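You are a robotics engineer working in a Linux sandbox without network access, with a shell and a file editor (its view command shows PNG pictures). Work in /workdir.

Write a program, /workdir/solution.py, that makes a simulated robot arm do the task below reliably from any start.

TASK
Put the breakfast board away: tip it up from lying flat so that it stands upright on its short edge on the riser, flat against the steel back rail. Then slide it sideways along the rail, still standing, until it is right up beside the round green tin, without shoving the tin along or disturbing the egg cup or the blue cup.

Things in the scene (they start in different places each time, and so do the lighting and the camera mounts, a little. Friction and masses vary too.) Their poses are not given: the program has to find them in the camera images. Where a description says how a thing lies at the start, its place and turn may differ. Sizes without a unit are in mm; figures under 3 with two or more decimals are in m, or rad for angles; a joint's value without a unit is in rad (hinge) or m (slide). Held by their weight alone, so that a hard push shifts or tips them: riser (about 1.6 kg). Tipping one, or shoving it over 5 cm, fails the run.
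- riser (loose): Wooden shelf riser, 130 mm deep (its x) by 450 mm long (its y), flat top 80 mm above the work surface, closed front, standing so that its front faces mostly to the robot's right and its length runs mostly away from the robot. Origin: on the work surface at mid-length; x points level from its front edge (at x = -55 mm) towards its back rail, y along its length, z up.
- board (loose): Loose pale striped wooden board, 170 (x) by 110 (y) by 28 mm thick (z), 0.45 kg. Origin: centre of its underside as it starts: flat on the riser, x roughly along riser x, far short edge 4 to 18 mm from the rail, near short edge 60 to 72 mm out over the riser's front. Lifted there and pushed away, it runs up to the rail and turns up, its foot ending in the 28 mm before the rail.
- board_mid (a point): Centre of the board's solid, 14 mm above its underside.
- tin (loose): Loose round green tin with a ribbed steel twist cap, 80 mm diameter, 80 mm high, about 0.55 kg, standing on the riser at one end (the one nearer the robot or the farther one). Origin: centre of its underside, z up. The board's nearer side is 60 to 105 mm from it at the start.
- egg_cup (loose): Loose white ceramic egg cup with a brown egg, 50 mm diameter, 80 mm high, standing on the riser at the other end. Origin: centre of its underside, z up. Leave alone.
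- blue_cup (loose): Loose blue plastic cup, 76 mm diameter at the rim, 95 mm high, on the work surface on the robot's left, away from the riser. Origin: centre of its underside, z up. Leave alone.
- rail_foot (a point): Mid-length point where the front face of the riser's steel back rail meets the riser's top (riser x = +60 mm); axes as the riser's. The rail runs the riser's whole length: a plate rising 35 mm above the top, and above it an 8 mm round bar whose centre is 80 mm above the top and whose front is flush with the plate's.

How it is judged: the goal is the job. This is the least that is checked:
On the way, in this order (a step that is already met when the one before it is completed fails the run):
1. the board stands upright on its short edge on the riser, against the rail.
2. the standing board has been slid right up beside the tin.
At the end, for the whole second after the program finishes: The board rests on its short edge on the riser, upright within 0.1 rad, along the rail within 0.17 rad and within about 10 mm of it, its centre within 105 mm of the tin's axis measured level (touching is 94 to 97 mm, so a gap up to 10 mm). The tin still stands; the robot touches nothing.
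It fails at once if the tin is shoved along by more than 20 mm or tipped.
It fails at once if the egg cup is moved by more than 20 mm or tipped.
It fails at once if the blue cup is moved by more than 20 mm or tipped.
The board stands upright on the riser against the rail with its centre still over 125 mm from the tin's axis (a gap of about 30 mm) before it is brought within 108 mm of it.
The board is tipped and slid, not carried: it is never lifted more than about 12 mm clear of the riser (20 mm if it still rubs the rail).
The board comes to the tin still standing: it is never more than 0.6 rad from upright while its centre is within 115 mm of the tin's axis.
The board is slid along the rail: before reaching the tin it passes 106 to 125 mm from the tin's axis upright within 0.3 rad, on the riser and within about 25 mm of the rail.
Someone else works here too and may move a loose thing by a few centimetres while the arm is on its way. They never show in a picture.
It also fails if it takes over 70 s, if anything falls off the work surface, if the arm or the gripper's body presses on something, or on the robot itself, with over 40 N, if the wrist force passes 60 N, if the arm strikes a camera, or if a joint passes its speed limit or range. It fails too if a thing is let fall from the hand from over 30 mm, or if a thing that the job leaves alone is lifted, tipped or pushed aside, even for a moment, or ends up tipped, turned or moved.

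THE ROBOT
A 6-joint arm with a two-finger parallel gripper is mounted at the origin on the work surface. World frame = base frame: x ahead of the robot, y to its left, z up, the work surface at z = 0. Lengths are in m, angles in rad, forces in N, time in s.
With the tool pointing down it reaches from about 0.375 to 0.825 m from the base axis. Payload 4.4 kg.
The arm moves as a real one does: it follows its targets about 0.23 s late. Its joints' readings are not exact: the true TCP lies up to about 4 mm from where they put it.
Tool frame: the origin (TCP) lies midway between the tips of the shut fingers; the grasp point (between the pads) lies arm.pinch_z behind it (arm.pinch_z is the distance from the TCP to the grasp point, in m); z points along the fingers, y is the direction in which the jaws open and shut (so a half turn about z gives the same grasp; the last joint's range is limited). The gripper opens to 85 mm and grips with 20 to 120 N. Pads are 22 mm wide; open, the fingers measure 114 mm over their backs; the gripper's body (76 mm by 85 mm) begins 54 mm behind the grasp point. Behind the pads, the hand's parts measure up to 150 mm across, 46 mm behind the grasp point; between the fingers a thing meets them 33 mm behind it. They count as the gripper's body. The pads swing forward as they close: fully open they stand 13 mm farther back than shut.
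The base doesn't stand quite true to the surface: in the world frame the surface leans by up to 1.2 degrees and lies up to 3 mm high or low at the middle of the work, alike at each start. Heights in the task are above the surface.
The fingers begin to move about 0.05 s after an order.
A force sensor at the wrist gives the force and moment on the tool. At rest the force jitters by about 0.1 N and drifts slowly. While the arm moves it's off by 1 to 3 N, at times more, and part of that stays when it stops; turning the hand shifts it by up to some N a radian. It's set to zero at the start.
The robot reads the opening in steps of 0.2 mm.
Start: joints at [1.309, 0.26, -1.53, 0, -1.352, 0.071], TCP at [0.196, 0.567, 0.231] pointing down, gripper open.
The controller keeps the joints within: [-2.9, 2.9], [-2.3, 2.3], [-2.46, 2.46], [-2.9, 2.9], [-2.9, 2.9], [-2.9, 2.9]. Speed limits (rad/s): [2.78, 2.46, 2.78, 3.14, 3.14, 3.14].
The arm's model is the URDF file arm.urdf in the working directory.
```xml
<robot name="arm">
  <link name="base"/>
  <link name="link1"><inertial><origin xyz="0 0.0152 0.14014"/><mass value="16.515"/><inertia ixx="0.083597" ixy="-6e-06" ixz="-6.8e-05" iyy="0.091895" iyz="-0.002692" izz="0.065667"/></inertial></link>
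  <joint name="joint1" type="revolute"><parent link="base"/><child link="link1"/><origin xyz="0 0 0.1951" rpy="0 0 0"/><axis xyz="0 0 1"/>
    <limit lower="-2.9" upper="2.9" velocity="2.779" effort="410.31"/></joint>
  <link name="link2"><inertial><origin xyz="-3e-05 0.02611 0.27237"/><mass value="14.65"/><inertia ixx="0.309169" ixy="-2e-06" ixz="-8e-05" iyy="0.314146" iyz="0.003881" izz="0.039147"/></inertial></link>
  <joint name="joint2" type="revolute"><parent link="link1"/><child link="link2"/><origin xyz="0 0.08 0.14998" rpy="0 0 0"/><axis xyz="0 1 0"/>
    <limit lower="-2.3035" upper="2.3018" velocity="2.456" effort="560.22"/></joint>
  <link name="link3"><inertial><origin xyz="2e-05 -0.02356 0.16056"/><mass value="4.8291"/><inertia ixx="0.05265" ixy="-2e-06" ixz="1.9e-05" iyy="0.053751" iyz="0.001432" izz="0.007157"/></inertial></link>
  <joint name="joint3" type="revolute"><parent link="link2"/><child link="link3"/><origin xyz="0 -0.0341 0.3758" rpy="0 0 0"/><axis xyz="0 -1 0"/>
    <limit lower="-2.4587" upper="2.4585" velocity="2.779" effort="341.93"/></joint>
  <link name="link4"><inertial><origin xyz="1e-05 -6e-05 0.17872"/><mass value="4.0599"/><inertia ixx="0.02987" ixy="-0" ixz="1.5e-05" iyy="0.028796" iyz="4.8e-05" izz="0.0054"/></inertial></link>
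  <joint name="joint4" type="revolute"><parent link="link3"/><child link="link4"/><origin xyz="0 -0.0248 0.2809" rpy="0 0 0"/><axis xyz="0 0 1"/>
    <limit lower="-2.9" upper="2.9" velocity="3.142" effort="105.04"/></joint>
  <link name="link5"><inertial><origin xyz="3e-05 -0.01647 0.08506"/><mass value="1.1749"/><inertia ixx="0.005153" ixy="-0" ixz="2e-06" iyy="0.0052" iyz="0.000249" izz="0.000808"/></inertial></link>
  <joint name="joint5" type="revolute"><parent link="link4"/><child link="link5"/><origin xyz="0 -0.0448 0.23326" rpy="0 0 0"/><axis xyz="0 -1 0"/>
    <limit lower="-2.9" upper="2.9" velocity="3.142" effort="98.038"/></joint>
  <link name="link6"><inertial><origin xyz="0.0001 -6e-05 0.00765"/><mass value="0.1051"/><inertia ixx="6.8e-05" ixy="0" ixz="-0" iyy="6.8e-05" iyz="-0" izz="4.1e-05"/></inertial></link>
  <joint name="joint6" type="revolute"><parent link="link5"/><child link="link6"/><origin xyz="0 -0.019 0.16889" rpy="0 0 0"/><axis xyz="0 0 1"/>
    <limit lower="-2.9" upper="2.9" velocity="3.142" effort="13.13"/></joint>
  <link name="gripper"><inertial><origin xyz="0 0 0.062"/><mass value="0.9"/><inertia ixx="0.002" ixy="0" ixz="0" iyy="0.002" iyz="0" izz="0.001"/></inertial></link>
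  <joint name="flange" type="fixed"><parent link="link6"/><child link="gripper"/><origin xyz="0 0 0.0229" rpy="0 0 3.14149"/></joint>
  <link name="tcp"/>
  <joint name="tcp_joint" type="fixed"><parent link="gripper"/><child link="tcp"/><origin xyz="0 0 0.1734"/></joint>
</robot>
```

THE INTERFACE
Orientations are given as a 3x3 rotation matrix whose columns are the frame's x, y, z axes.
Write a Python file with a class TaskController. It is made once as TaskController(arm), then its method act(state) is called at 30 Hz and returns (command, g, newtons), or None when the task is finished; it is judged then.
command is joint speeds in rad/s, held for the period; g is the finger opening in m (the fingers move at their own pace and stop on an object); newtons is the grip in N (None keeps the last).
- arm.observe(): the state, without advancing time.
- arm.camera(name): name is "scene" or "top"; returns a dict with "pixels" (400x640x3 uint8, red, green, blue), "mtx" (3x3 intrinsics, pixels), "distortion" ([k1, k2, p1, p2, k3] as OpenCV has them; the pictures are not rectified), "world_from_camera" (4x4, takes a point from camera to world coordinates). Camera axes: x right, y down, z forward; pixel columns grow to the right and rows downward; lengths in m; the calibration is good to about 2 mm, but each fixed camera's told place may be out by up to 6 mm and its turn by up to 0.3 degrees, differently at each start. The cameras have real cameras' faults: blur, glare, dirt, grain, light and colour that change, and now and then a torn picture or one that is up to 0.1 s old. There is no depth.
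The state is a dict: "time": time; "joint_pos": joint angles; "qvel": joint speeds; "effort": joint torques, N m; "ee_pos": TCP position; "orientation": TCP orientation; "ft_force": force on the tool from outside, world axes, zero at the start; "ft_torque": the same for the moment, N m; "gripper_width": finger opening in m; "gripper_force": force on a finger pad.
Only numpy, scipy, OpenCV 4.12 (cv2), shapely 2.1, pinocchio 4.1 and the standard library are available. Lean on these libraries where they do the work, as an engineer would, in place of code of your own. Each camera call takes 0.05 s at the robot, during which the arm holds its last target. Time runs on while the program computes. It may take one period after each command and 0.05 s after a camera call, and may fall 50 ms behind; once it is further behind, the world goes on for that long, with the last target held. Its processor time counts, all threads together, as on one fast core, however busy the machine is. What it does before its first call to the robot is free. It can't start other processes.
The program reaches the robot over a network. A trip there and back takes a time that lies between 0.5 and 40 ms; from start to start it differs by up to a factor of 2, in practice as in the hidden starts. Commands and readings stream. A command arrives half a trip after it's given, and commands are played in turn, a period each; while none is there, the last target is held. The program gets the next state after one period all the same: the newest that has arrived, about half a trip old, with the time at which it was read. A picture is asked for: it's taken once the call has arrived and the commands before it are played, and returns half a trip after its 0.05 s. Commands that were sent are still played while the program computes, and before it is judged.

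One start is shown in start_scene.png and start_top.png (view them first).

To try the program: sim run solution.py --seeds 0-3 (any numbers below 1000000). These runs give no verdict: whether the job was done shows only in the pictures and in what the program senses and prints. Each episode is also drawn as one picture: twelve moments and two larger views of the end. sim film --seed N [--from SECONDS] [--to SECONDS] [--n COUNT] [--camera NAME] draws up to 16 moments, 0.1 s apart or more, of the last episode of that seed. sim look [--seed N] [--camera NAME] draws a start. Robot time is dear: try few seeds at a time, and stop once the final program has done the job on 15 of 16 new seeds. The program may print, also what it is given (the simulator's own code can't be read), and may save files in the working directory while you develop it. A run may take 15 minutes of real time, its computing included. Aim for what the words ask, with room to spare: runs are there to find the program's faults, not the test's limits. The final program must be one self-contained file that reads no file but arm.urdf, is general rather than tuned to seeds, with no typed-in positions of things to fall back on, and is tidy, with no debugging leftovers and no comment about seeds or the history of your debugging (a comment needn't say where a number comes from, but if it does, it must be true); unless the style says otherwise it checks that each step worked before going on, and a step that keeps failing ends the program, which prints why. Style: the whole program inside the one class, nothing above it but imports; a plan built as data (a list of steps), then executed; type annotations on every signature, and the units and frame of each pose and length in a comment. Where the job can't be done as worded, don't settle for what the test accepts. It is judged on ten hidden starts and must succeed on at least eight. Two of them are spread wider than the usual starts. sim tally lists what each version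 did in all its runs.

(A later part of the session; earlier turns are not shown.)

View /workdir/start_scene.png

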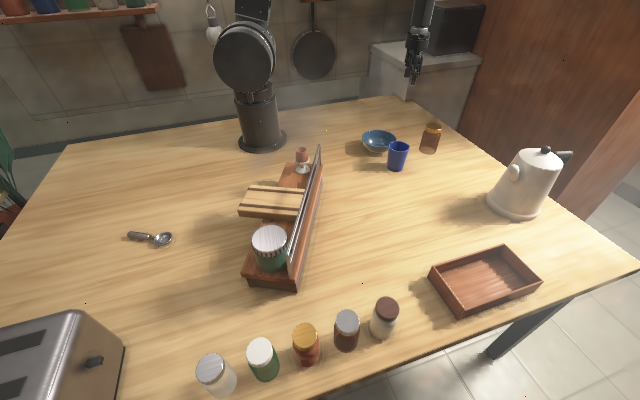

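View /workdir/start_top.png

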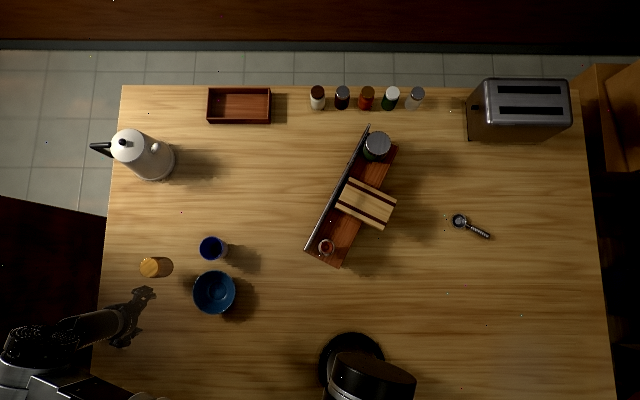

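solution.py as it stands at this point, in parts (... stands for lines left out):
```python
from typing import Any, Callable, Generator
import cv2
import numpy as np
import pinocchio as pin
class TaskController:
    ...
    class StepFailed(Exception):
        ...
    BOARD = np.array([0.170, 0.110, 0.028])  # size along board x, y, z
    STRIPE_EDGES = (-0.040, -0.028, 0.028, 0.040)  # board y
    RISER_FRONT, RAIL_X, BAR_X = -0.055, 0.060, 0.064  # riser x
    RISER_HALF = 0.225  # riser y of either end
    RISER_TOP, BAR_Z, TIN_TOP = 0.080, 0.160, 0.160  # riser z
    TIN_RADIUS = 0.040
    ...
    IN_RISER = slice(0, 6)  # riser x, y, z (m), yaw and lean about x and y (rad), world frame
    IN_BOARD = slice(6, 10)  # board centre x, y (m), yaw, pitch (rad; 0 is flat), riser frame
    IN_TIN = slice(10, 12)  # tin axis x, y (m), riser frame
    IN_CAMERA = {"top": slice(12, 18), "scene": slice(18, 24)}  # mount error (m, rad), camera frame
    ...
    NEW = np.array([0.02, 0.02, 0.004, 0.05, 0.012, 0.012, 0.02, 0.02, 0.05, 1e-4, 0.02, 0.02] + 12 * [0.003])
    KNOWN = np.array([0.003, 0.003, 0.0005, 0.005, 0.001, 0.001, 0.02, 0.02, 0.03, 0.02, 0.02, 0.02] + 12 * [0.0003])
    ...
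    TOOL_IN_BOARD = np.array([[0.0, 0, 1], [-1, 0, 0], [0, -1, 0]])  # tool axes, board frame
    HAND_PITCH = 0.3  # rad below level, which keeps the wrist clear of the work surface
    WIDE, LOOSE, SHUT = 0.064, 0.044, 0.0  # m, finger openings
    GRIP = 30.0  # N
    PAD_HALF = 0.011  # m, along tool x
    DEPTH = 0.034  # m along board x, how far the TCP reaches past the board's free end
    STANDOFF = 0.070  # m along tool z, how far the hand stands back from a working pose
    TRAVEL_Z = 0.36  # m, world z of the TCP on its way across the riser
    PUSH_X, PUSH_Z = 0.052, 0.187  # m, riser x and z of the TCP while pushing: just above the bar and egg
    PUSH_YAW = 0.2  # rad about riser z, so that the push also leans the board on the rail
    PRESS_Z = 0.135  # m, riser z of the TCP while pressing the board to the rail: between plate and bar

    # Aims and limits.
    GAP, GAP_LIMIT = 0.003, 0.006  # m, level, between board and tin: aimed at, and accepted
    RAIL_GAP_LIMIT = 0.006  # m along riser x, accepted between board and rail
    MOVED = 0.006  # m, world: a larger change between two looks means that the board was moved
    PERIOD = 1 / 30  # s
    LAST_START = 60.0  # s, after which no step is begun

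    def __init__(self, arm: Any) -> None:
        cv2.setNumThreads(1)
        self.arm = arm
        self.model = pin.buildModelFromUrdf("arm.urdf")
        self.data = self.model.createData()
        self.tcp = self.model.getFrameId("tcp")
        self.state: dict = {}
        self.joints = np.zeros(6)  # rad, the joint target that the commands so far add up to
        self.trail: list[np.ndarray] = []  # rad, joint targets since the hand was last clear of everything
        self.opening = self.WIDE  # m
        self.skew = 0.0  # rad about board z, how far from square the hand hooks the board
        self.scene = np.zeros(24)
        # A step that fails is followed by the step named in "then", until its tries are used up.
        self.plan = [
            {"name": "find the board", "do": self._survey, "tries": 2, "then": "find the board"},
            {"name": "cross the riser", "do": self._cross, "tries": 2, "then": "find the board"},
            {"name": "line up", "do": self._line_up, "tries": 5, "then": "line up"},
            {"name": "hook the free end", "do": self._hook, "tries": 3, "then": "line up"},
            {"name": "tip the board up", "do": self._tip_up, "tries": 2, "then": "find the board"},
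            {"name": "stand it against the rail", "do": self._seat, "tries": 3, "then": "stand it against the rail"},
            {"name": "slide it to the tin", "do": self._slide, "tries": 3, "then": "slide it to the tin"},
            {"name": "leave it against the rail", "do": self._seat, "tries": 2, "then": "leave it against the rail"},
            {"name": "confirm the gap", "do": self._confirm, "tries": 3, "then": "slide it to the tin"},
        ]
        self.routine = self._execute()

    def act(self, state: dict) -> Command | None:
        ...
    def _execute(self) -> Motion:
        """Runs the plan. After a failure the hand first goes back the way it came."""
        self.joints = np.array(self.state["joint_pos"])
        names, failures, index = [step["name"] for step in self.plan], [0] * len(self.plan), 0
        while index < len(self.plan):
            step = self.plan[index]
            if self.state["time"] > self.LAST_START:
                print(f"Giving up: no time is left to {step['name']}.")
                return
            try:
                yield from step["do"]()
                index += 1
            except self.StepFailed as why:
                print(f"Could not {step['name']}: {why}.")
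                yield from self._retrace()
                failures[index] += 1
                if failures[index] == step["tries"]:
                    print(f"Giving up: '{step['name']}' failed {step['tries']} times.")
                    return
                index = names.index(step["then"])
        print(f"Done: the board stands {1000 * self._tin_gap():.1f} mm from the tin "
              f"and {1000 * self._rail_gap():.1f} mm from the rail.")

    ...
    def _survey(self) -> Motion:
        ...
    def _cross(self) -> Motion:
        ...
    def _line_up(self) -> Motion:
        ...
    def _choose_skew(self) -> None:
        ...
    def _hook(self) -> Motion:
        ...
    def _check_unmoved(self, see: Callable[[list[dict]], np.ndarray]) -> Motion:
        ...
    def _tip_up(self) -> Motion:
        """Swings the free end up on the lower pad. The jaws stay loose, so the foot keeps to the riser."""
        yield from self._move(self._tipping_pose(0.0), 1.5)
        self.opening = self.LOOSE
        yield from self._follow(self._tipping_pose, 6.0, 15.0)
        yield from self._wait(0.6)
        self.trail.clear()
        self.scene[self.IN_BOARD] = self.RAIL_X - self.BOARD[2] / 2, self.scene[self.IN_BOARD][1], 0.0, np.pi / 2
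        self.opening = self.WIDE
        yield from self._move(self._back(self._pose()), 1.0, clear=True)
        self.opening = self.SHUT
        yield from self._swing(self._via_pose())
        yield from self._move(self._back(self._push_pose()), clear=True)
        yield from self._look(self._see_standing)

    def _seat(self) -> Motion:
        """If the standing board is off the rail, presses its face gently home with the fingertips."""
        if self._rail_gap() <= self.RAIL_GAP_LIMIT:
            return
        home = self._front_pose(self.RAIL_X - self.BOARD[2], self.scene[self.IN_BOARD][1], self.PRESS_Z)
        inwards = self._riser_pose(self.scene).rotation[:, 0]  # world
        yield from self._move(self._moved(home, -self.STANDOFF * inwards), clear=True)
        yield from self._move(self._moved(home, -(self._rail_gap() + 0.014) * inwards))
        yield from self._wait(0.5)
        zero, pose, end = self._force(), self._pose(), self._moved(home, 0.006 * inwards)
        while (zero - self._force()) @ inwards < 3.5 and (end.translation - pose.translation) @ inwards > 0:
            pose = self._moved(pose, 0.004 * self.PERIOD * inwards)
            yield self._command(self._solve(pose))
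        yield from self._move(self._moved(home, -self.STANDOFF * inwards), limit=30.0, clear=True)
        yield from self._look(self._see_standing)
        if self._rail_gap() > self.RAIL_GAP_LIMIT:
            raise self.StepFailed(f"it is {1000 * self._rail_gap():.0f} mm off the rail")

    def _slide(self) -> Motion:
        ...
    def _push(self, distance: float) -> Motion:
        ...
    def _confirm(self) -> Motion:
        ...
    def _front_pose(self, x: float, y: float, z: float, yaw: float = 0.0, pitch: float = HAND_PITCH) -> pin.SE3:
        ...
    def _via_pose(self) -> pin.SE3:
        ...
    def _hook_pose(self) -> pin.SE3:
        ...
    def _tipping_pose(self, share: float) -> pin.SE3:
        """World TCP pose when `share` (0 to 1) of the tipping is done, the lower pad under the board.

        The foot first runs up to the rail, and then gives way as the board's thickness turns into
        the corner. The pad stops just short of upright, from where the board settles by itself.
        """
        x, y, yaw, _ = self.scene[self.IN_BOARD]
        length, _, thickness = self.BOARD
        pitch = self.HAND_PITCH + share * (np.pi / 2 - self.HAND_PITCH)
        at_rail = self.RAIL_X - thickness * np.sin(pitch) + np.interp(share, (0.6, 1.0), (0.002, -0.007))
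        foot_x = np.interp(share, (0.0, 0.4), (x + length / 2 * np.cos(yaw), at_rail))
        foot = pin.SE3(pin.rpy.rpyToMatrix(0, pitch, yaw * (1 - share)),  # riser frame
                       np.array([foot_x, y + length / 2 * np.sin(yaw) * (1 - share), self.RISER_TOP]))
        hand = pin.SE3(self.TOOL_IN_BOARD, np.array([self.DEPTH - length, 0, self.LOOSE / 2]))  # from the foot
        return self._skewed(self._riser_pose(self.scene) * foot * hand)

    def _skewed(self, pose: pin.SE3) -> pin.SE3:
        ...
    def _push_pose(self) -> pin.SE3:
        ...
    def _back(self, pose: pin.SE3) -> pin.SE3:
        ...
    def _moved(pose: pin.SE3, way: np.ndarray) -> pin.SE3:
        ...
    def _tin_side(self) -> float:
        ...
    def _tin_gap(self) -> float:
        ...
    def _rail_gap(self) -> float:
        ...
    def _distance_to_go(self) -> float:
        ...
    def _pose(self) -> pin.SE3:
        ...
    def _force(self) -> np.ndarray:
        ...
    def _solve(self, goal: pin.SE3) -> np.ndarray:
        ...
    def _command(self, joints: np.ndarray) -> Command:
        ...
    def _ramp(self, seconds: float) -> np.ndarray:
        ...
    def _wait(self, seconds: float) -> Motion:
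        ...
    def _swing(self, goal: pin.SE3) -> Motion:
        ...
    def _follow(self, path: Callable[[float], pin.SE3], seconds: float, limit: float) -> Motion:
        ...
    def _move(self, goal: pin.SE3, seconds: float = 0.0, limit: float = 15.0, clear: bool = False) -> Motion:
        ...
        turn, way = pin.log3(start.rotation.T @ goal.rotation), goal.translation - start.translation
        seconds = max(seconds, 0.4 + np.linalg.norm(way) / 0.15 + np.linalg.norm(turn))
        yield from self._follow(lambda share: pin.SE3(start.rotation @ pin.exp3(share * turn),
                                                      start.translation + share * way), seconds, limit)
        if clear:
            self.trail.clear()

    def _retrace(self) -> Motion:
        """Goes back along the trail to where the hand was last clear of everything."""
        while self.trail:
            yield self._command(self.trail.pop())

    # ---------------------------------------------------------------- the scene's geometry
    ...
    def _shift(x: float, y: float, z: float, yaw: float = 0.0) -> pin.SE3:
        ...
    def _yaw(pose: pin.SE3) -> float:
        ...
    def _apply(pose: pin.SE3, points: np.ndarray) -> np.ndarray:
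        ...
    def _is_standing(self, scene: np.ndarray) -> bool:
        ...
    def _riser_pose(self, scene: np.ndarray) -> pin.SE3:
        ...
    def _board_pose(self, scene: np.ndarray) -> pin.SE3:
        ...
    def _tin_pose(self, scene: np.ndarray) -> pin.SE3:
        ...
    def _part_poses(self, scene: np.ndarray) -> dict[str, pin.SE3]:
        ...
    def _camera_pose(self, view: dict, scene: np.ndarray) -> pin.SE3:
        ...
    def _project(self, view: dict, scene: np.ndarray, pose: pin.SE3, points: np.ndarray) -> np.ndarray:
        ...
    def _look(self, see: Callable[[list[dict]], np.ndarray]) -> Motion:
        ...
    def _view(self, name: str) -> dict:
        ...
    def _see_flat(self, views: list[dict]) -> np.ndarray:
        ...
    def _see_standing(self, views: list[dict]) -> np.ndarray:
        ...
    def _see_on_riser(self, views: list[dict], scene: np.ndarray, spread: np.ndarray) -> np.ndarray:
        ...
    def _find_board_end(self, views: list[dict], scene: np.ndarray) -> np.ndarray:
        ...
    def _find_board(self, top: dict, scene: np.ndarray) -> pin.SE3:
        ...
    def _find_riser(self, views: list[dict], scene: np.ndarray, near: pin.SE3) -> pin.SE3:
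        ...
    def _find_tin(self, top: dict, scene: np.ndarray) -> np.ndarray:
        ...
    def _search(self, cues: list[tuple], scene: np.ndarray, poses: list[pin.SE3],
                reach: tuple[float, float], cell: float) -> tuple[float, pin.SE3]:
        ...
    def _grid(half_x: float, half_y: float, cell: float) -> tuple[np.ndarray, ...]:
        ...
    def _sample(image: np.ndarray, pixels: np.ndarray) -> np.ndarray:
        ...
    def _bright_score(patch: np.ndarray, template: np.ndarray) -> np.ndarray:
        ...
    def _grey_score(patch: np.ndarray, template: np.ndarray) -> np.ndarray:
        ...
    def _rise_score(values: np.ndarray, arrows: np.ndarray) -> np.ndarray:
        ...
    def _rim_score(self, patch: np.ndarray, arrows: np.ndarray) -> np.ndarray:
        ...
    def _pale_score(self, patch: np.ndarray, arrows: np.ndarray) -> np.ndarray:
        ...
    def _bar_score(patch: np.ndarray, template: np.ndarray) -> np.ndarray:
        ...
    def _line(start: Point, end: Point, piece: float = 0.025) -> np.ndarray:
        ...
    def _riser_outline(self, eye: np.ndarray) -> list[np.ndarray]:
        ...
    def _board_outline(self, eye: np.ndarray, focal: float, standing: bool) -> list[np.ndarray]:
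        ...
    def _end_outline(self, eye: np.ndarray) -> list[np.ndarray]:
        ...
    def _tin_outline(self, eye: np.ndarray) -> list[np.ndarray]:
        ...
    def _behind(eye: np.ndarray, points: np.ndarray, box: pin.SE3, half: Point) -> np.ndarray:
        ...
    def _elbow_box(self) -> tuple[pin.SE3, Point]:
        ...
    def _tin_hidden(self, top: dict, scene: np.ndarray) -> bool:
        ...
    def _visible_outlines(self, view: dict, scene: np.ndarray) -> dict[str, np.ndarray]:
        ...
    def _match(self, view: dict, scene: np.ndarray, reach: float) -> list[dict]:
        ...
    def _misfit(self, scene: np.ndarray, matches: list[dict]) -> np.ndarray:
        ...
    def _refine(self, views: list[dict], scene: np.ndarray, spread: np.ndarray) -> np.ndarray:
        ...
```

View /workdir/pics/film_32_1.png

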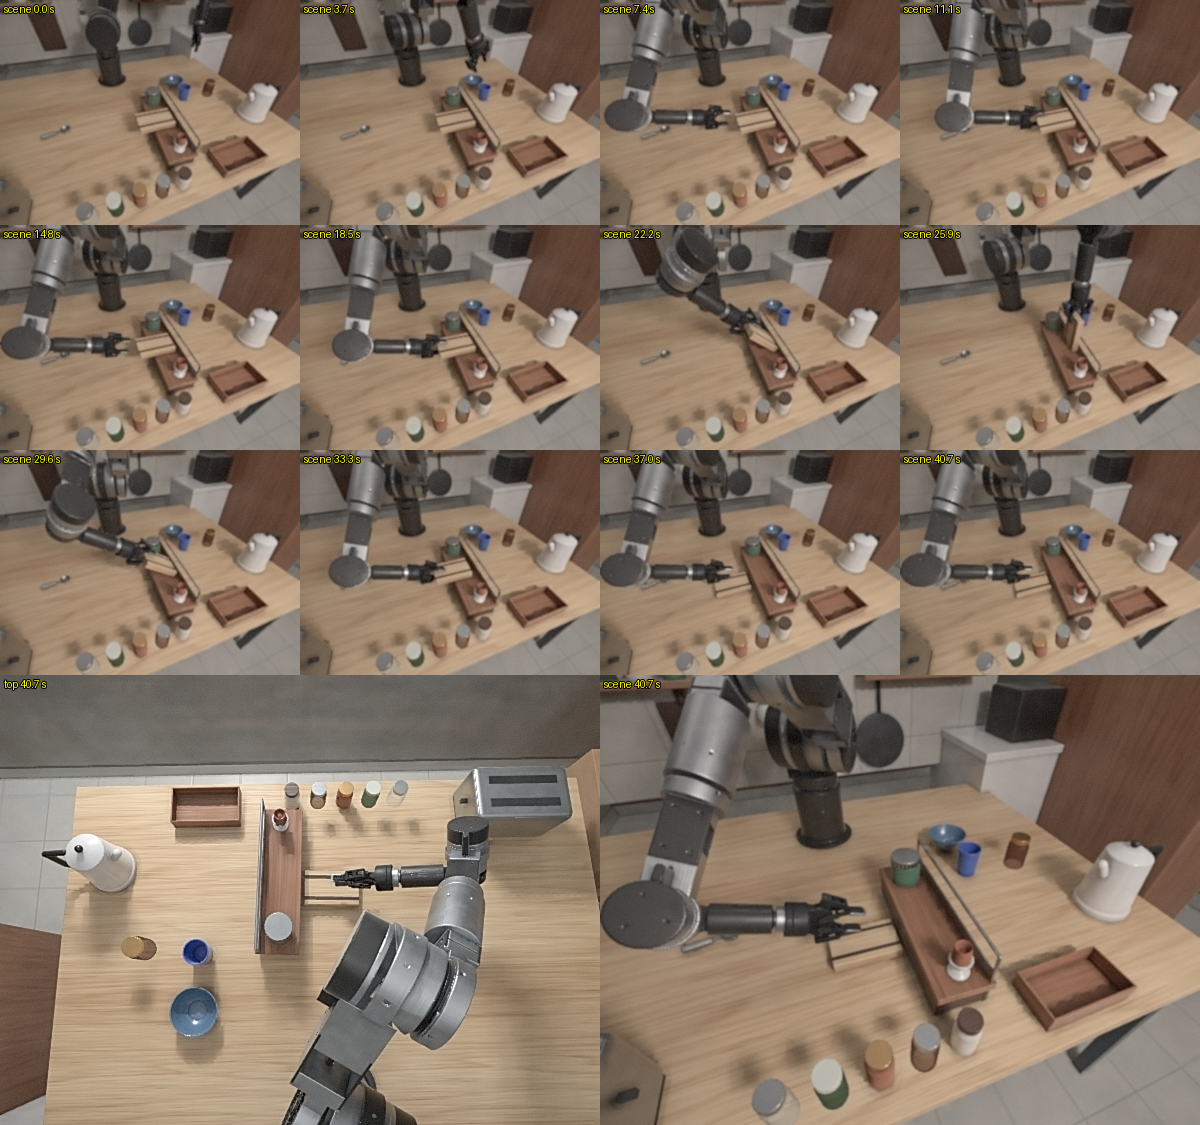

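```bash
cd /workdir; python3 - <<'E'
s=open('solution.py').read()
def rep(a,b):
    global s
    assert a in s,a
    s=s.replace(a,b)
rep('''        # A step that fails is followed by the step named in "then", until its tries are used up.
''','''        # After a failure the hand backs out and the plan resumes at "then", until the tries are used up.
        # Tipping has no way back: lowered again, the board would slide off the riser.
''')
rep('''            {"name": "tip the board up", "do": self._tip_up, "tries": 2, "then": "find the board"},
''','''            {"name": "tip the board up", "do": self._tip_up, "tries": 1, "then": None},
            {"name": "see it standing", "do": self._inspect, "tries": 2, "then": "find the board"},
''')
rep('''        """Runs the plan. After a failure the hand first goes back the way it came."""''','''        """Runs the plan, and says how it ended."""''')
rep('''                yield from self._retrace()
                failures[index] += 1
                if failures[index] == step["tries"]:
                    print(f"Giving up: '{step['name']}' failed {step['tries']} times.")
''','''                if step["then"]:
                    yield from self._retrace()
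                failures[index] += 1
                if failures[index] == step["tries"]:
                    print(f"Giving up: no tries are left to {step['name']}.")
''')
rep('''        yield from self._follow(self._tipping_pose, 6.0, 15.0)
        yield from self._wait(0.6)
        self.trail.clear()
''','''        yield from self._follow(lambda share: self._tipping_pose(0.95 * share), 5.5, 20.0)
        yield from self._touch(self._tipping_pose(1.0), 0.007)
        yield from self._wait(0.5)
''')
rep('''        yield from self._move(self._back(self._pose()), 1.0, clear=True)
        self.opening = self.SHUT
''','''        yield from self._move(self._back(self._pose()), 1.0, 20.0, clear=True)

    def _inspect(self) -> Motion:
        """Takes the shut hand round to the front, out of the cameras' way, and looks at the board."""
        self.opening = self.SHUT
''')
a=s.index("        yield from self._wait(0.5)\n        zero, pose, end"); b=s.index("        yield from self._move(self._moved(home, -self.STANDOFF * inwards), limit=30.0")
s=s[:a]+"        yield from self._touch(self._moved(home, 0.006 * inwards), 0.004)\n"+s[b:]
rep('''    def _retrace(''','''    def _touch(self, goal: pin.SE3, speed: float) -> Motion:
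        """Creeps towards `goal` (world) at `speed` m/s, and stops early on meeting light resistance."""
        yield from self._wait(0.3)
        start, zero = self._pose(), self._force()
        way = goal.translation - start.translation  # world
        length = np.linalg.norm(way)
        for share in np.linspace(0, 1, 2 + int(length / (speed * self.PERIOD)))[1:]:
            if (zero - self._force()) @ way / length > self.TOUCH:
                return
            yield self._command(self._solve(pin.SE3.Interpolate(start, goal, share)))

    def _retrace(''')
rep("    PERIOD = 1 / 30","    TOUCH = 3.5  # N, more than it takes to move the board and less than moves the riser\n    PERIOD = 1 / 30")
open('solution.py','w').write(s)
E
cat solution.py dev/wrap.py | sed 's/(0.002, -0.007)/(0.002, 0.001)/; s/RAIL_GAP_LIMIT = 0.006/RAIL_GAP_LIMIT = 0.0045/' > dev/faultA.py
sim run dev/faultA.py --seeds 1 | sed 's/peaks (.*limit)//'; cat solution.py
```

```text
seed 1: ran (38.34 s, 0.33 s of it while the program computed)
  : {'wrist_N': 6.01, 'joint_speed': 0.36}
  printed:
    t0.4 [613, 158, -5, 1530, 12, -3, -38, -2, -15, 0, 3, 154] skew 0.0
    t6.9 [613, 157, -4, 1529, 12, -4, -38, -2, -13, 0, 3, 154] skew 0.0
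    t9.2 [613, 157, -4, 1529, 12, -4, -39, -2, -13, -1, 2, 154] skew 0.0
    t22.4 [613, 157, -4, 1528, 12, -4, 44, -4, -8, 1557, 3, 153] skew 0.0
    t25.6 [613, 157, -4, 1528, 12, -4, 45, -2, -2, 1558, 3, 154] skew 0.0
    t28.1 [613, 157, -4, 1529, 12, -4, 45, 31, -3, 1554, 3, 154] skew 0.0
    t30.2 [613, 157, -4, 1529, 12, -4, 45, 51, -10, 1559, 3, 154] skew 0.0
    t32.0 [613, 157, -4, 1529, 12, -4, 45, 61, -7, 1560, 3, 154] skew 0.0
    t33.7 [613, 157, -4, 1529, 12, -4, 45, 67, -1, 1556, 3, 155] skew 0.0
    t36.4 [612, 157, -4, 1528, 13, -3, 45, 67, -4, 1560, 4, 154] skew 0.0
    Done: the board stands 2.7 mm from the tin and 2.7 mm from the rail.
    log 0.31069
seed 1 drawn, picture: /workdir/pics/film_33_1.png
1 run
from typing import Any, Callable, Generator

import cv2
import numpy as np
import pinocchio as pin


class TaskController:
    """Tips the board up against the riser's rail, then slides it along to the tin.

    Units are m, rad, s and N throughout. Frames:
      world  the robot's base, z up;
      riser  on the work surface at mid-length, x towards the rail, y along it, z up;
      board  at the board's centre, x from its free end to its foot, z out of its striped face;
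      tin    at the centre of the tin's underside, axes as the riser's;
      tool   at the TCP, z along the fingers, y along the jaws' travel.
    """

    Command = tuple[np.ndarray, float, float]  # joint speeds (rad/s), finger opening (m), grip (N)
    Point = tuple[float, float, float] | np.ndarray  # m
    Motion = Generator[Command, None, Any]

    class StepFailed(Exception):
        """A step did not work; the message says why."""

    # The things, m.
    BOARD = np.array([0.170, 0.110, 0.028])  # size along board x, y, z
    STRIPE_EDGES = (-0.040, -0.028, 0.028, 0.040)  # board y
    RISER_FRONT, RAIL_X, BAR_X = -0.055, 0.060, 0.064  # riser x
    RISER_HALF = 0.225  # riser y of either end
    RISER_TOP, BAR_Z, TIN_TOP = 0.080, 0.160, 0.160  # riser z
    TIN_RADIUS = 0.040

    # A scene is one vector of everything that is estimated from the pictures:
    IN_RISER = slice(0, 6)  # riser x, y, z (m), yaw and lean about x and y (rad), world frame
    IN_BOARD = slice(6, 10)  # board centre x, y (m), yaw, pitch (rad; 0 is flat), riser frame
    IN_TIN = slice(10, 12)  # tin axis x, y (m), riser frame
    IN_CAMERA = {"top": slice(12, 18), "scene": slice(18, 24)}  # mount error (m, rad), camera frame
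    # How far each entry may stray from its first guess (one deviation): in a scene that is found
    # from scratch, and in one whose surface and camera mounts are known from an earlier look.
    NEW = np.array([0.02, 0.02, 0.004, 0.05, 0.012, 0.012, 0.02, 0.02, 0.05, 1e-4, 0.02, 0.02] + 12 * [0.003])
    KNOWN = np.array([0.003, 0.003, 0.0005, 0.005, 0.001, 0.001, 0.02, 0.02, 0.03, 0.02, 0.02, 0.02] + 12 * [0.0003])

    # The hand.
    TOOL_IN_BOARD = np.array([[0.0, 0, 1], [-1, 0, 0], [0, -1, 0]])  # tool axes, board frame
    HAND_PITCH = 0.3  # rad below level, which keeps the wrist clear of the work surface
    WIDE, LOOSE, SHUT = 0.064, 0.044, 0.0  # m, finger openings
    GRIP = 30.0  # N
    PAD_HALF = 0.011  # m, along tool x
    DEPTH = 0.034  # m along board x, how far the TCP reaches past the board's free end
    STANDOFF = 0.070  # m along tool z, how far the hand stands back from a working pose
    TRAVEL_Z = 0.36  # m, world z of the TCP on its way across the riser
    PUSH_X, PUSH_Z = 0.052, 0.187  # m, riser x and z of the TCP while pushing: just above the bar and egg
    PUSH_YAW = 0.2  # rad about riser z, so that the push also leans the board on the rail
    PRESS_Z = 0.135  # m, riser z of the TCP while pressing the board to the rail: between plate and bar

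    # Aims and limits.
    GAP, GAP_LIMIT = 0.003, 0.006  # m, level, between board and tin: aimed at, and accepted
    RAIL_GAP_LIMIT = 0.006  # m along riser x, accepted between board and rail
    MOVED = 0.006  # m, world: a larger change between two looks means that the board was moved
    TOUCH = 3.5  # N, more than it takes to move the board and less than moves the riser
    PERIOD = 1 / 30  # s
    LAST_START = 60.0  # s, after which no step is begun

    def __init__(self, arm: Any) -> None:
        cv2.setNumThreads(1)
        self.arm = arm
        self.model = pin.buildModelFromUrdf("arm.urdf")
        self.data = self.model.createData()
        self.tcp = self.model.getFrameId("tcp")
        self.state: dict = {}
        self.joints = np.zeros(6)  # rad, the joint target that the commands so far add up to
        self.trail: list[np.ndarray] = []  # rad, joint targets since the hand was last clear of everything
        self.opening = self.WIDE  # m
        self.skew = 0.0  # rad about board z, how far from square the hand hooks the board
        self.scene = np.zeros(24)
        # After a failure the hand backs out and the plan resumes at "then", until the tries are used up.
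        # Tipping has no way back: lowered again, the board would slide off the riser.
        self.plan = [
            {"name": "find the board", "do": self._survey, "tries": 2, "then": "find the board"},
            {"name": "cross the riser", "do": self._cross, "tries": 2, "then": "find the board"},
            {"name": "line up", "do": self._line_up, "tries": 5, "then": "line up"},
            {"name": "hook the free end", "do": self._hook, "tries": 3, "then": "line up"},
            {"name": "tip the board up", "do": self._tip_up, "tries": 1, "then": None},
            {"name": "see it standing", "do": self._inspect, "tries": 2, "then": "find the board"},
            {"name": "stand it against the rail", "do": self._seat, "tries": 3, "then": "stand it against the rail"},
            {"name": "slide it to the tin", "do": self._slide, "tries": 3, "then": "slide it to the tin"},
            {"name": "leave it against the rail", "do": self._seat, "tries": 2, "then": "leave it against the rail"},
            {"name": "confirm the gap", "do": self._confirm, "tries": 3, "then": "slide it to the tin"},
        ]
        self.routine = self._execute()

    def act(self, state: dict) -> Command | None:
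        self.state = state
        return next(self.routine, None)

    def _execute(self) -> Motion:
        """Runs the plan, and says how it ended."""
        self.joints = np.array(self.state["joint_pos"])
        names, failures, index = [step["name"] for step in self.plan], [0] * len(self.plan), 0
        while index < len(self.plan):
            step = self.plan[index]
            if self.state["time"] > self.LAST_START:
                print(f"Giving up: no time is left to {step['name']}.")
                return
            try:
                yield from step["do"]()
                index += 1
            except self.StepFailed as why:
                print(f"Could not {step['name']}: {why}.")
                if step["then"]:
                    yield from self._retrace()
                failures[index] += 1
                if failures[index] == step["tries"]:
                    print(f"Giving up: no tries are left to {step['name']}.")
                    return
                index = names.index(step["then"])
        print(f"Done: the board stands {1000 * self._tin_gap():.1f} mm from the tin "
              f"and {1000 * self._rail_gap():.1f} mm from the rail.")

    # ---------------------------------------------------------------- steps

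    def _survey(self) -> Motion:
        yield from self._look(self._see_flat)

    def _cross(self) -> Motion:
        """Takes the hand high over everything to the front of the riser."""
        self.opening = self.WIDE
        lifted = self._pose()  # world
        lifted.translation[2] = self.TRAVEL_Z
        yield from self._swing(lifted)
        yield from self._swing(self._via_pose())

    def _line_up(self) -> Motion:
        """Points the fingers at the board's free end, and checks that it is still there."""
        self.opening = self.WIDE
        self._choose_skew()
        yield from self._move(self._back(self._hook_pose()), clear=True)
        yield from self._check_unmoved(self._see_flat)

    def _choose_skew(self) -> None:
        """Takes the least skew that keeps the wrist no farther ahead than the board, and the elbow bent."""
        for self.skew in (0.0, -0.2, 0.2, -0.4, 0.4):
            poses = [self._back(self._hook_pose()), *map(self._tipping_pose, (0.0, 0.5, 1.0))]  # world
            try:
                if poses[0].rotation[0, 2] > 0 and all(0.6 < abs(self._solve(pose)[2]) < 2.38 for pose in poses):
                    return
            except self.StepFailed:
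                continue
        raise self.StepFailed("the board is out of the arm's reach")

    def _hook(self) -> Motion:
        """Puts one finger under the board's free end and the other over it."""
        yield from self._move(self._hook_pose(), 1.3, 8.0)
        yield from self._check_unmoved(lambda views: self._refine(views, self.scene, self.KNOWN))

    def _check_unmoved(self, see: Callable[[list[dict]], np.ndarray]) -> Motion:
        before = self._hook_pose().translation  # world
        yield from self._look(see)
        if np.linalg.norm(self._hook_pose().translation - before) > self.MOVED:
            raise self.StepFailed("the board has been moved")

    def _tip_up(self) -> Motion:
        """Swings the free end up on the lower pad. The jaws stay loose, so the foot keeps to the riser."""
        yield from self._move(self._tipping_pose(0.0), 1.5)
        self.opening = self.LOOSE
        yield from self._follow(lambda share: self._tipping_pose(0.95 * share), 5.5, 20.0)
        yield from self._touch(self._tipping_pose(1.0), 0.007)
        yield from self._wait(0.5)
        self.scene[self.IN_BOARD] = self.RAIL_X - self.BOARD[2] / 2, self.scene[self.IN_BOARD][1], 0.0, np.pi / 2
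        self.opening = self.WIDE
        yield from self._move(self._back(self._pose()), 1.0, 20.0, clear=True)

    def _inspect(self) -> Motion:
        """Takes the shut hand round to the front, out of the cameras' way, and looks at the board."""
        self.opening = self.SHUT
        yield from self._swing(self._via_pose())
        yield from self._move(self._back(self._push_pose()), clear=True)
        yield from self._look(self._see_standing)

    def _seat(self) -> Motion:
        """If the standing board is off the rail, presses its face gently home with the fingertips."""
        if self._rail_gap() <= self.RAIL_GAP_LIMIT:
            return
        home = self._front_pose(self.RAIL_X - self.BOARD[2], self.scene[self.IN_BOARD][1], self.PRESS_Z)
        inwards = self._riser_pose(self.scene).rotation[:, 0]  # world
        yield from self._move(self._moved(home, -self.STANDOFF * inwards), clear=True)
        yield from self._move(self._moved(home, -(self._rail_gap() + 0.014) * inwards))
        yield from self._touch(self._moved(home, 0.006 * inwards), 0.004)
        yield from self._move(self._moved(home, -self.STANDOFF * inwards), limit=30.0, clear=True)
        yield from self._look(self._see_standing)
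        if self._rail_gap() > self.RAIL_GAP_LIMIT:
            raise self.StepFailed(f"it is {1000 * self._rail_gap():.0f} mm off the rail")

    def _slide(self) -> Motion:
        """Pushes the board's trailing edge with the side of the shut fingers, looking after each push."""
        yield from self._move(self._back(self._push_pose()), clear=True)
        yield from self._move(self._push_pose(), limit=8.0)
        yield from self._push(0.015)
        for _ in range(7):
            yield from self._look(self._see_standing)
            to_go = self._distance_to_go()
            if to_go < 0.0015:
                break
            yield from self._push(to_go if to_go < 0.008 else max(to_go / 2, min(to_go - 0.005, 0.02)))
        yield from self._push(-0.012)
        yield from self._move(self._back(self._pose()), clear=True)
        yield from self._look(self._see_standing)

    def _push(self, distance: float) -> Motion:
        """Moves the hand `distance` m along the rail towards the tin, bearing very slightly on the rail."""
        way = self._riser_pose(self.scene).rotation @ (0.01 * distance, self._tin_side() * distance, 0)  # world
        yield from self._move(self._moved(self._pose(), way), 0.7 + abs(distance) / 0.035, 10.0)

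    def _confirm(self) -> Motion:
        yield from self._wait(0.2)
        if self._tin_gap() > self.GAP_LIMIT:
            raise self.StepFailed(f"the board is {1000 * self._tin_gap():.0f} mm from the tin")

    # ---------------------------------------------------------------- where the hand goes

    def _front_pose(self, x: float, y: float, z: float, yaw: float = 0.0, pitch: float = HAND_PITCH) -> pin.SE3:
        """World TCP pose at riser (x, y, z) (m), pointing at the rail, turned by `yaw` and down by `pitch`."""
        local = pin.SE3(pin.rpy.rpyToMatrix(0, pitch, yaw) @ self.TOOL_IN_BOARD, np.array([x, y, z]))
        return self._riser_pose(self.scene) * local

    def _via_pose(self) -> pin.SE3:
        """World TCP pose over the riser's front, higher than the standing board."""
        return self._front_pose(self.RISER_FRONT, self.scene[self.IN_BOARD][1], 0.29, pitch=0.8)

    def _hook_pose(self) -> pin.SE3:
        """World TCP pose with the open fingers around the flat board's free end."""
        x, y, yaw, _ = self.scene[self.IN_BOARD]
        reach = self.DEPTH - self.BOARD[0] / 2
        height = self.RISER_TOP + self.BOARD[2] / 2 - 0.003
        return self._skewed(self._front_pose(x + reach * np.cos(yaw), y + reach * np.sin(yaw), height, yaw))

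    def _tipping_pose(self, share: float) -> pin.SE3:
        """World TCP pose when `share` (0 to 1) of the tipping is done, the lower pad under the board.

        The foot first runs up to the rail, and then gives way as the board's thickness turns into
        the corner. The pad stops just short of upright, from where the board settles by itself.
        """
        x, y, yaw, _ = self.scene[self.IN_BOARD]
        length, _, thickness = self.BOARD
        pitch = self.HAND_PITCH + share * (np.pi / 2 - self.HAND_PITCH)
        at_rail = self.RAIL_X - thickness * np.sin(pitch) + np.interp(share, (0.6, 1.0), (0.002, -0.007))
        foot_x = np.interp(share, (0.0, 0.4), (x + length / 2 * np.cos(yaw), at_rail))
        foot = pin.SE3(pin.rpy.rpyToMatrix(0, pitch, yaw * (1 - share)),  # riser frame
                       np.array([foot_x, y + length / 2 * np.sin(yaw) * (1 - share), self.RISER_TOP]))
        hand = pin.SE3(self.TOOL_IN_BOARD, np.array([self.DEPTH - length, 0, self.LOOSE / 2]))  # from the foot
        return self._skewed(self._riser_pose(self.scene) * foot * hand)
< truncated lines 270-533 >
... self.BOARD[1] / 2)
        ends = (abs(y) > self.RISER_HALF - cell) & (x > self.RISER_FRONT)
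        cues = [(views[0], self.RISER_TOP, np.dstack([front, -np.sign(y) * ends]), self._rim_score)]
        cues += [(view, self.BAR_Z, bar, self._bar_score) for view in views]
        turns = [near * self._shift(0, 0, 0, yaw) for yaw in np.linspace(-0.3, 0.3, 31)]
        return self._search(cues, scene, turns, (0.045, 0.08), cell)[1]

    def _find_tin(self, top: dict, scene: np.ndarray) -> np.ndarray:
        """Riser x, y (m) of the tin; found by its round grey cap."""
        x, y = self._grid(0.048, 0.048, 0.003)
        cap = cv2.GaussianBlur(1.0 * (np.hypot(x, y) < self.TIN_RADIUS), (0, 0), 1.0)
        riser = self._riser_pose(scene)
        score, tin = self._search([(top, self.TIN_TOP, cap, self._grey_score)], scene, [riser],
                                  (0.04, self.RISER_HALF), 0.003)
        if score < 0.55:
            raise self.StepFailed("the tin is not in sight")
        return riser.actInv(tin).translation[:2]

    def _search(self, cues: list[tuple], scene: np.ndarray, poses: list[pin.SE3],
                reach: tuple[float, float], cell: float) -> tuple[float, pin.SE3]:
        """Best score and world pose within `reach` (m, along their own x and y) of any of `poses`.

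        A cue is a view, the height (m) of a plane onto which that view is rectified at `cell` m
        a pixel, a template, and the function that scores the template on the rectified picture.
        """
        rows, cols = cues[0][2].shape[:2]
        x, y = self._grid(reach[0] + cols // 2 * cell, reach[1] + rows // 2 * cell, cell)
        plane = np.stack([x, y, np.zeros_like(x)], -1)
        found = []
        for pose in poses:
            total = sum(score(self._sample(view["smooth"], self._project(view, scene, pose, plane + (0, 0, z))),
                              template.astype(np.float32)) for view, z, template, score in cues)
            _, best, _, (col, row) = cv2.minMaxLoc(total)
            found.append((best, pose * self._shift(*plane[row + rows // 2, col + cols // 2])))
        return max(found, key=lambda item: item[0])

    @staticmethod
    def _grid(half_x: float, half_y: float, cell: float) -> tuple[np.ndarray, ...]:
        """x and y (m) of a grid centred on zero."""
        nx, ny = round(half_x / cell), round(half_y / cell)
        return np.meshgrid(np.arange(-nx, nx + 1) * cell, np.arange(-ny, ny + 1) * cell)

    @staticmethod
    def _sample(image: np.ndarray, pixels: np.ndarray) -> np.ndarray:
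        return cv2.remap(image, pixels.astype(np.float32), None, cv2.INTER_CUBIC, borderMode=cv2.BORDER_REPLICATE)

    @staticmethod
    def _bright_score(patch: np.ndarray, template: np.ndarray) -> np.ndarray:
        return cv2.matchTemplate(patch[..., 0], template, cv2.TM_CCOEFF_NORMED)

    @staticmethod
    def _grey_score(patch: np.ndarray, template: np.ndarray) -> np.ndarray:
        return cv2.matchTemplate(patch[..., 2] - patch[..., 1], template, cv2.TM_CCOEFF_NORMED)

    @staticmethod
    def _rise_score(values: np.ndarray, arrows: np.ndarray) -> np.ndarray:
        """How consistently the values rise along a template's arrows (up to 1)."""
        slope = np.dstack(np.gradient(values)[::-1])
        slope /= np.linalg.norm(slope, axis=-1, keepdims=True) + 0.02
        return cv2.matchTemplate(slope, arrows, cv2.TM_CCORR) / abs(arrows).sum()

    def _rim_score(self, patch: np.ndarray, arrows: np.ndarray) -> np.ndarray:
        """Redder and darker along the arrows; it weighs as much as the bar in two views."""
        return 2 * self._rise_score(patch[..., 1] - 0.5 * patch[..., 0], arrows)

    def _pale_score(self, patch: np.ndarray, arrows: np.ndarray) -> np.ndarray:
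        """Brighter along the arrows."""
        return self._rise_score(patch[..., 0], arrows)

    @staticmethod
    def _bar_score(patch: np.ndarray, template: np.ndarray) -> np.ndarray:
        """How much greyer the picture is on the template's line than beside it (up to 1)."""
        grey = patch[..., 2] - patch[..., 1]
        ridge = grey - (np.roll(grey, 3, axis=1) + np.roll(grey, -3, axis=1)) / 2
        return cv2.matchTemplate(ridge / (abs(ridge) + 0.15), template, cv2.TM_CCORR) / template.sum()

    # ---------------------------------------------------------------- seeing: outline fit

    @staticmethod
    def _line(start: Point, end: Point, piece: float = 0.025) -> np.ndarray:
        """A straight edge (m, any frame) cut into pieces about `piece` m long, six points to a piece."""
        count = max(2, round(np.linalg.norm(np.subtract(end, start)) / piece))
        return np.linspace(start, end, 6 * count + 4)[2:-2].reshape(count, 6, 3)

    def _riser_outline(self, eye: np.ndarray) -> list[np.ndarray]:
        """Edges of the riser's top that stand against the background, seen from `eye` (m, riser frame)."""
        front, half, top = self.RISER_FRONT, self.RISER_HALF, self.RISER_TOP
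        sides = [(eye[0] > front - 0.05 * eye[2], (front, -half, top), (front, half, top)),
                 (eye[1] > -half, (front, -half, top), (self.RAIL_X, -half, top)),
                 (eye[1] < half, (front, half, top), (self.RAIL_X, half, top))]
        return [self._line(start, end) for skyline, start, end in sides if skyline]

    def _board_outline(self, eye: np.ndarray, focal: float, standing: bool) -> list[np.ndarray]:
        """The board's edges and stripes that show distinctly from `eye` (m, board frame); focal in pixels."""
        half, lines = self.BOARD / 2, []
        for along, a, b in ((0, 1, 2), (1, 2, 0), (2, 0, 1)):
            for side_a, side_b in ((-1, -1), (-1, 1), (1, -1), (1, 1)):
                faces = np.array([(side_a * eye[a] - half[a]) * self.BOARD[b],
                                  (side_b * eye[b] - half[b]) * self.BOARD[a]]) * focal / (eye @ eye)  # widths, pixels
                upper_end = standing and -1 in (side_a * (a == 0), side_b * (b == 0))
                if not upper_end and faces.max() > 3 and not 0.7 < faces.min() < 3:
                    ends = np.zeros((2, 3))
                    ends[:, along] = -half[along], half[along]
                    ends[:, [a, b]] = side_a * half[a], side_b * half[b]
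                    lines.append(self._line(*ends))
        if eye[2] > 0.3 * np.linalg.norm(eye):
            lines += [self._line((-half[0], y, half[2]), (half[0], y, half[2])) for y in self.STRIPE_EDGES]
        return lines

    def _end_outline(self, eye: np.ndarray) -> list[np.ndarray]:
        """Edges of the standing board's upper end, all one way round, seen from `eye` (m, board frame).

        The stripes' ends are left out, and so is the edge above a broad face that is in view.
        """
        x, y, z = -self.BOARD / 2
        spans = ((y, -0.043), (-0.025, 0.025), (0.043, -y))  # board y
        lines = []
        for side in (1, -1):
            lines.append(self._line((x, -side * y, side * z), (x, -side * y, -side * z), 0.007))
            if side * eye[2] > z - 0.01:
                lines += [self._line((x, side * start, side * z), (x, side * end, side * z)) for start, end in spans]
        return lines

    def _tin_outline(self, eye: np.ndarray) -> list[np.ndarray]:
        """The tin's cap if `eye` (m, tin frame) is overhead, or else its silhouette."""
        up = np.array([0, 0, self.TIN_TOP - self.RISER_TOP])
        angle = np.arctan2(eye[1], eye[0]) + np.linspace(0, 2 * np.pi, 72, endpoint=False).reshape(12, 6)
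        circle = self.TIN_RADIUS * np.stack([np.cos(angle), np.sin(angle), np.zeros_like(angle)], -1)
        if eye[2] > 2 * np.hypot(*eye[:2]):
            return [circle + up]
        flanks = [self._line(foot, foot + 0.75 * up) for foot in 0.97 * circle[[3, 9], 0]]
        return [circle[3:9] + up, 0.95 * circle[[10, 11, 0, 1]], *flanks]  # the body is slimmer than the cap

    @staticmethod
    def _behind(eye: np.ndarray, points: np.ndarray, box: pin.SE3, half: Point) -> np.ndarray:
        """Which points (m, world) a box (world pose, half sizes in m) hides, or nearly, from `eye` (world)."""
        start = (points - box.translation) @ box.rotation
        ray, half = box.actInv(eye) - start, np.add(half, 0.003)
        a, b = (-half - start) / ray, (half - start) / ray
        return np.maximum(np.minimum(a, b).max(-1), 0) < np.maximum(a, b).min(-1)

    def _elbow_box(self) -> tuple[pin.SE3, Point]:
        """World pose and half sizes (m) of a box round the elbow's housing."""
        pin.forwardKinematics(self.model, self.data, self.joints)
        return self.data.oMi[3] * self._shift(0, 0.04, 0), (0.075, 0.10, 0.075)

    def _tin_hidden(self, top: dict, scene: np.ndarray) -> bool:
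        """Whether the elbow covers much of the tin's cap in the top view."""
        eye, tin = self._camera_pose(top, scene).translation, self._tin_pose(scene)  # world
        cap = self._apply(tin, np.concatenate(self._tin_outline(tin.actInv(eye))))
        return bool(self._behind(eye, cap, *self._elbow_box()).mean() > 0.3)

    def _visible_outlines(self, view: dict, scene: np.ndarray) -> dict[str, np.ndarray]:
        """Each part's outline pieces (m, the part's frame) that no other part hides."""
        eye, poses = self._camera_pose(view, scene).translation, self._part_poses(scene)
        hand, standing = self._pose(), self._is_standing(scene)  # world
        outlines = {
            "riser": self._riser_outline(poses["riser"].actInv(eye)),
            "board": self._board_outline(poses["board"].actInv(eye), view["mtx"][0, 0], standing),
            "end": self._end_outline(poses["end"].actInv(eye)) if standing else [],
            "tin": self._tin_outline(poses["tin"].actInv(eye)),
            "bar": [self._line((self.BAR_X, -self.RISER_HALF, self.BAR_Z), (self.BAR_X, self.RISER_HALF, self.BAR_Z))],
        }
        boxes = {
            "plate": (poses["riser"] * self._shift(0.062, 0, 0.098), (0.003, self.RISER_HALF, 0.018)),
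            "bar": (poses["riser"] * self._shift(self.BAR_X, 0, self.BAR_Z), (0.005, self.RISER_HALF, 0.005)),
            "board": (poses["board"], self.BOARD / 2),
            "tin": (poses["tin"] * self._shift(0, 0, 0.04), (0.036, 0.036, 0.04)),
            "fingers": (hand * self._shift(0, 0, -0.02), (0.014, self.opening / 2 + 0.02, 0.024)),
            "hand": (hand * self._shift(0, 0, -0.2), (0.04, 0.06, 0.16)),
            "elbow": self._elbow_box(),
        }
        visible = {}
        for part, lines in outlines.items():
            pieces = np.concatenate([np.empty((0, 6, 3)), *lines])
            world, owner = self._apply(poses[part], pieces), "board" if part == "end" else part
            hidden = np.any([self._behind(eye, world, *box) for name, box in boxes.items() if name != owner], (0, 2))
            if not hidden.all():
                visible[part] = pieces[~hidden]
        return visible

    def _match(self, view: dict, scene: np.ndarray, reach: float) -> list[dict]:
        """For each outline piece, the clearest edge in the picture up to `reach` pixels to either side."""
        poses, matches = self._part_poses(scene), []
        offsets = np.arange(-reach - 2, reach + 2.01, 0.25)  # pixels
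        for part, pieces in self._visible_outlines(view, scene).items():
            pixels = self._project(view, scene, poses[part], pieces)
            tangent = np.gradient(pixels, axis=1)
            normal = tangent[..., ::-1] * (1, -1) / np.linalg.norm(tangent, axis=-1, keepdims=True)
            across = (pixels[:, :, None] + normal[:, :, None] * offsets[:, None]).reshape(-1, len(offsets), 2)
            profile = self._sample(view["image"], across).reshape(len(pieces), 6, -1, 3).mean(1)
            if part == "bar":  # too thin for two edges: it shows as a grey line
                grey = profile[..., 2] - profile[..., 1]
                contrast = np.maximum(grey[:, 8:-8] - (grey[:, :-16] + grey[:, 16:]) / 2, 0)
            elif part == "end":  # lit from above, so brighter than what lies around it
                contrast = np.maximum(profile[:, 5:-11, 0] - profile[:, 11:-5, 0], 0)
            else:
                contrast = np.linalg.norm(profile[:, 10:-6] - profile[:, 6:-10], axis=-1)
            inner, where = contrast[:, 1:-1], offsets[9:-9]
            peaks = inner * (inner >= np.maximum(contrast[:, :-2], contrast[:, 2:]))
            best = np.argmax(peaks * np.exp(-(where / reach) ** 2), axis=1)
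            matches.append({"view": view, "part": part, "points": pieces[:, 3], "normal": normal[:, 3],
                            "target": pixels[:, 3] + normal[:, 3] * where[best, None],
                            "weight": np.minimum(peaks[np.arange(len(best)), best] / 0.1, 1)})
        return matches

    def _misfit(self, scene: np.ndarray, matches: list[dict]) -> np.ndarray:
        """Distance (pixels) of each outline piece from the edge that it was matched to."""
        poses = self._part_poses(scene)
        return np.concatenate([((self._project(m["view"], scene, poses[m["part"]], m["points"]) - m["target"])
                                * m["normal"]).sum(-1) for m in matches])

    def _refine(self, views: list[dict], scene: np.ndarray, spread: np.ndarray) -> np.ndarray:
        """Fits the scene's outlines to the edges in all views, and checks that each part is borne out."""
        prior, spread = scene, spread.copy()
        needed = {"riser": ("riser", "bar"), "board": ("board", "end"), "tin": ("tin",)}
        if self._tin_hidden(views[0], scene):  # then it is taken to be where it was last seen
            spread[self.IN_RISER][:2] = spread[self.IN_TIN] = 0.0003
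            del needed["tin"]
        for reach in (5, 4, 3, 2, 2):
            matches = [m for view in views for m in self._match(view, scene, reach)]
            weight, misfit = np.concatenate([m["weight"] for m in matches]), self._misfit(scene, matches)
            jacobian = np.stack([self._misfit(scene + nudge, matches) - misfit for nudge in np.diag(spread) / 1e3], 1) * 1e3
            step = np.zeros(len(scene))
            for scale in np.geomspace(reach, reach / 5, 8):
                trust = 3 * weight / (1 + ((misfit + jacobian @ step) / scale) ** 2) ** 2
                step = -np.linalg.solve(jacobian.T * trust @ jacobian + np.eye(len(scene)),
                                        jacobian.T * trust @ misfit + (scene - prior) / spread)
            scene = scene + step * spread
        agrees = weight * (abs(self._misfit(scene, matches)) < 0.8)
        parts = np.concatenate([[m["part"]] * len(m["weight"]) for m in matches])
        for thing, own in needed.items():
            seen = agrees[np.isin(parts, own)]
            least = 0.72 if thing == "board" and not self._is_standing(scene) else 0.45  # stripes can half match
            if len(seen) < 6 or seen.mean() < least:
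                raise self.StepFailed(f"the pictures do not show the {thing} where it should be")
        return scene
```

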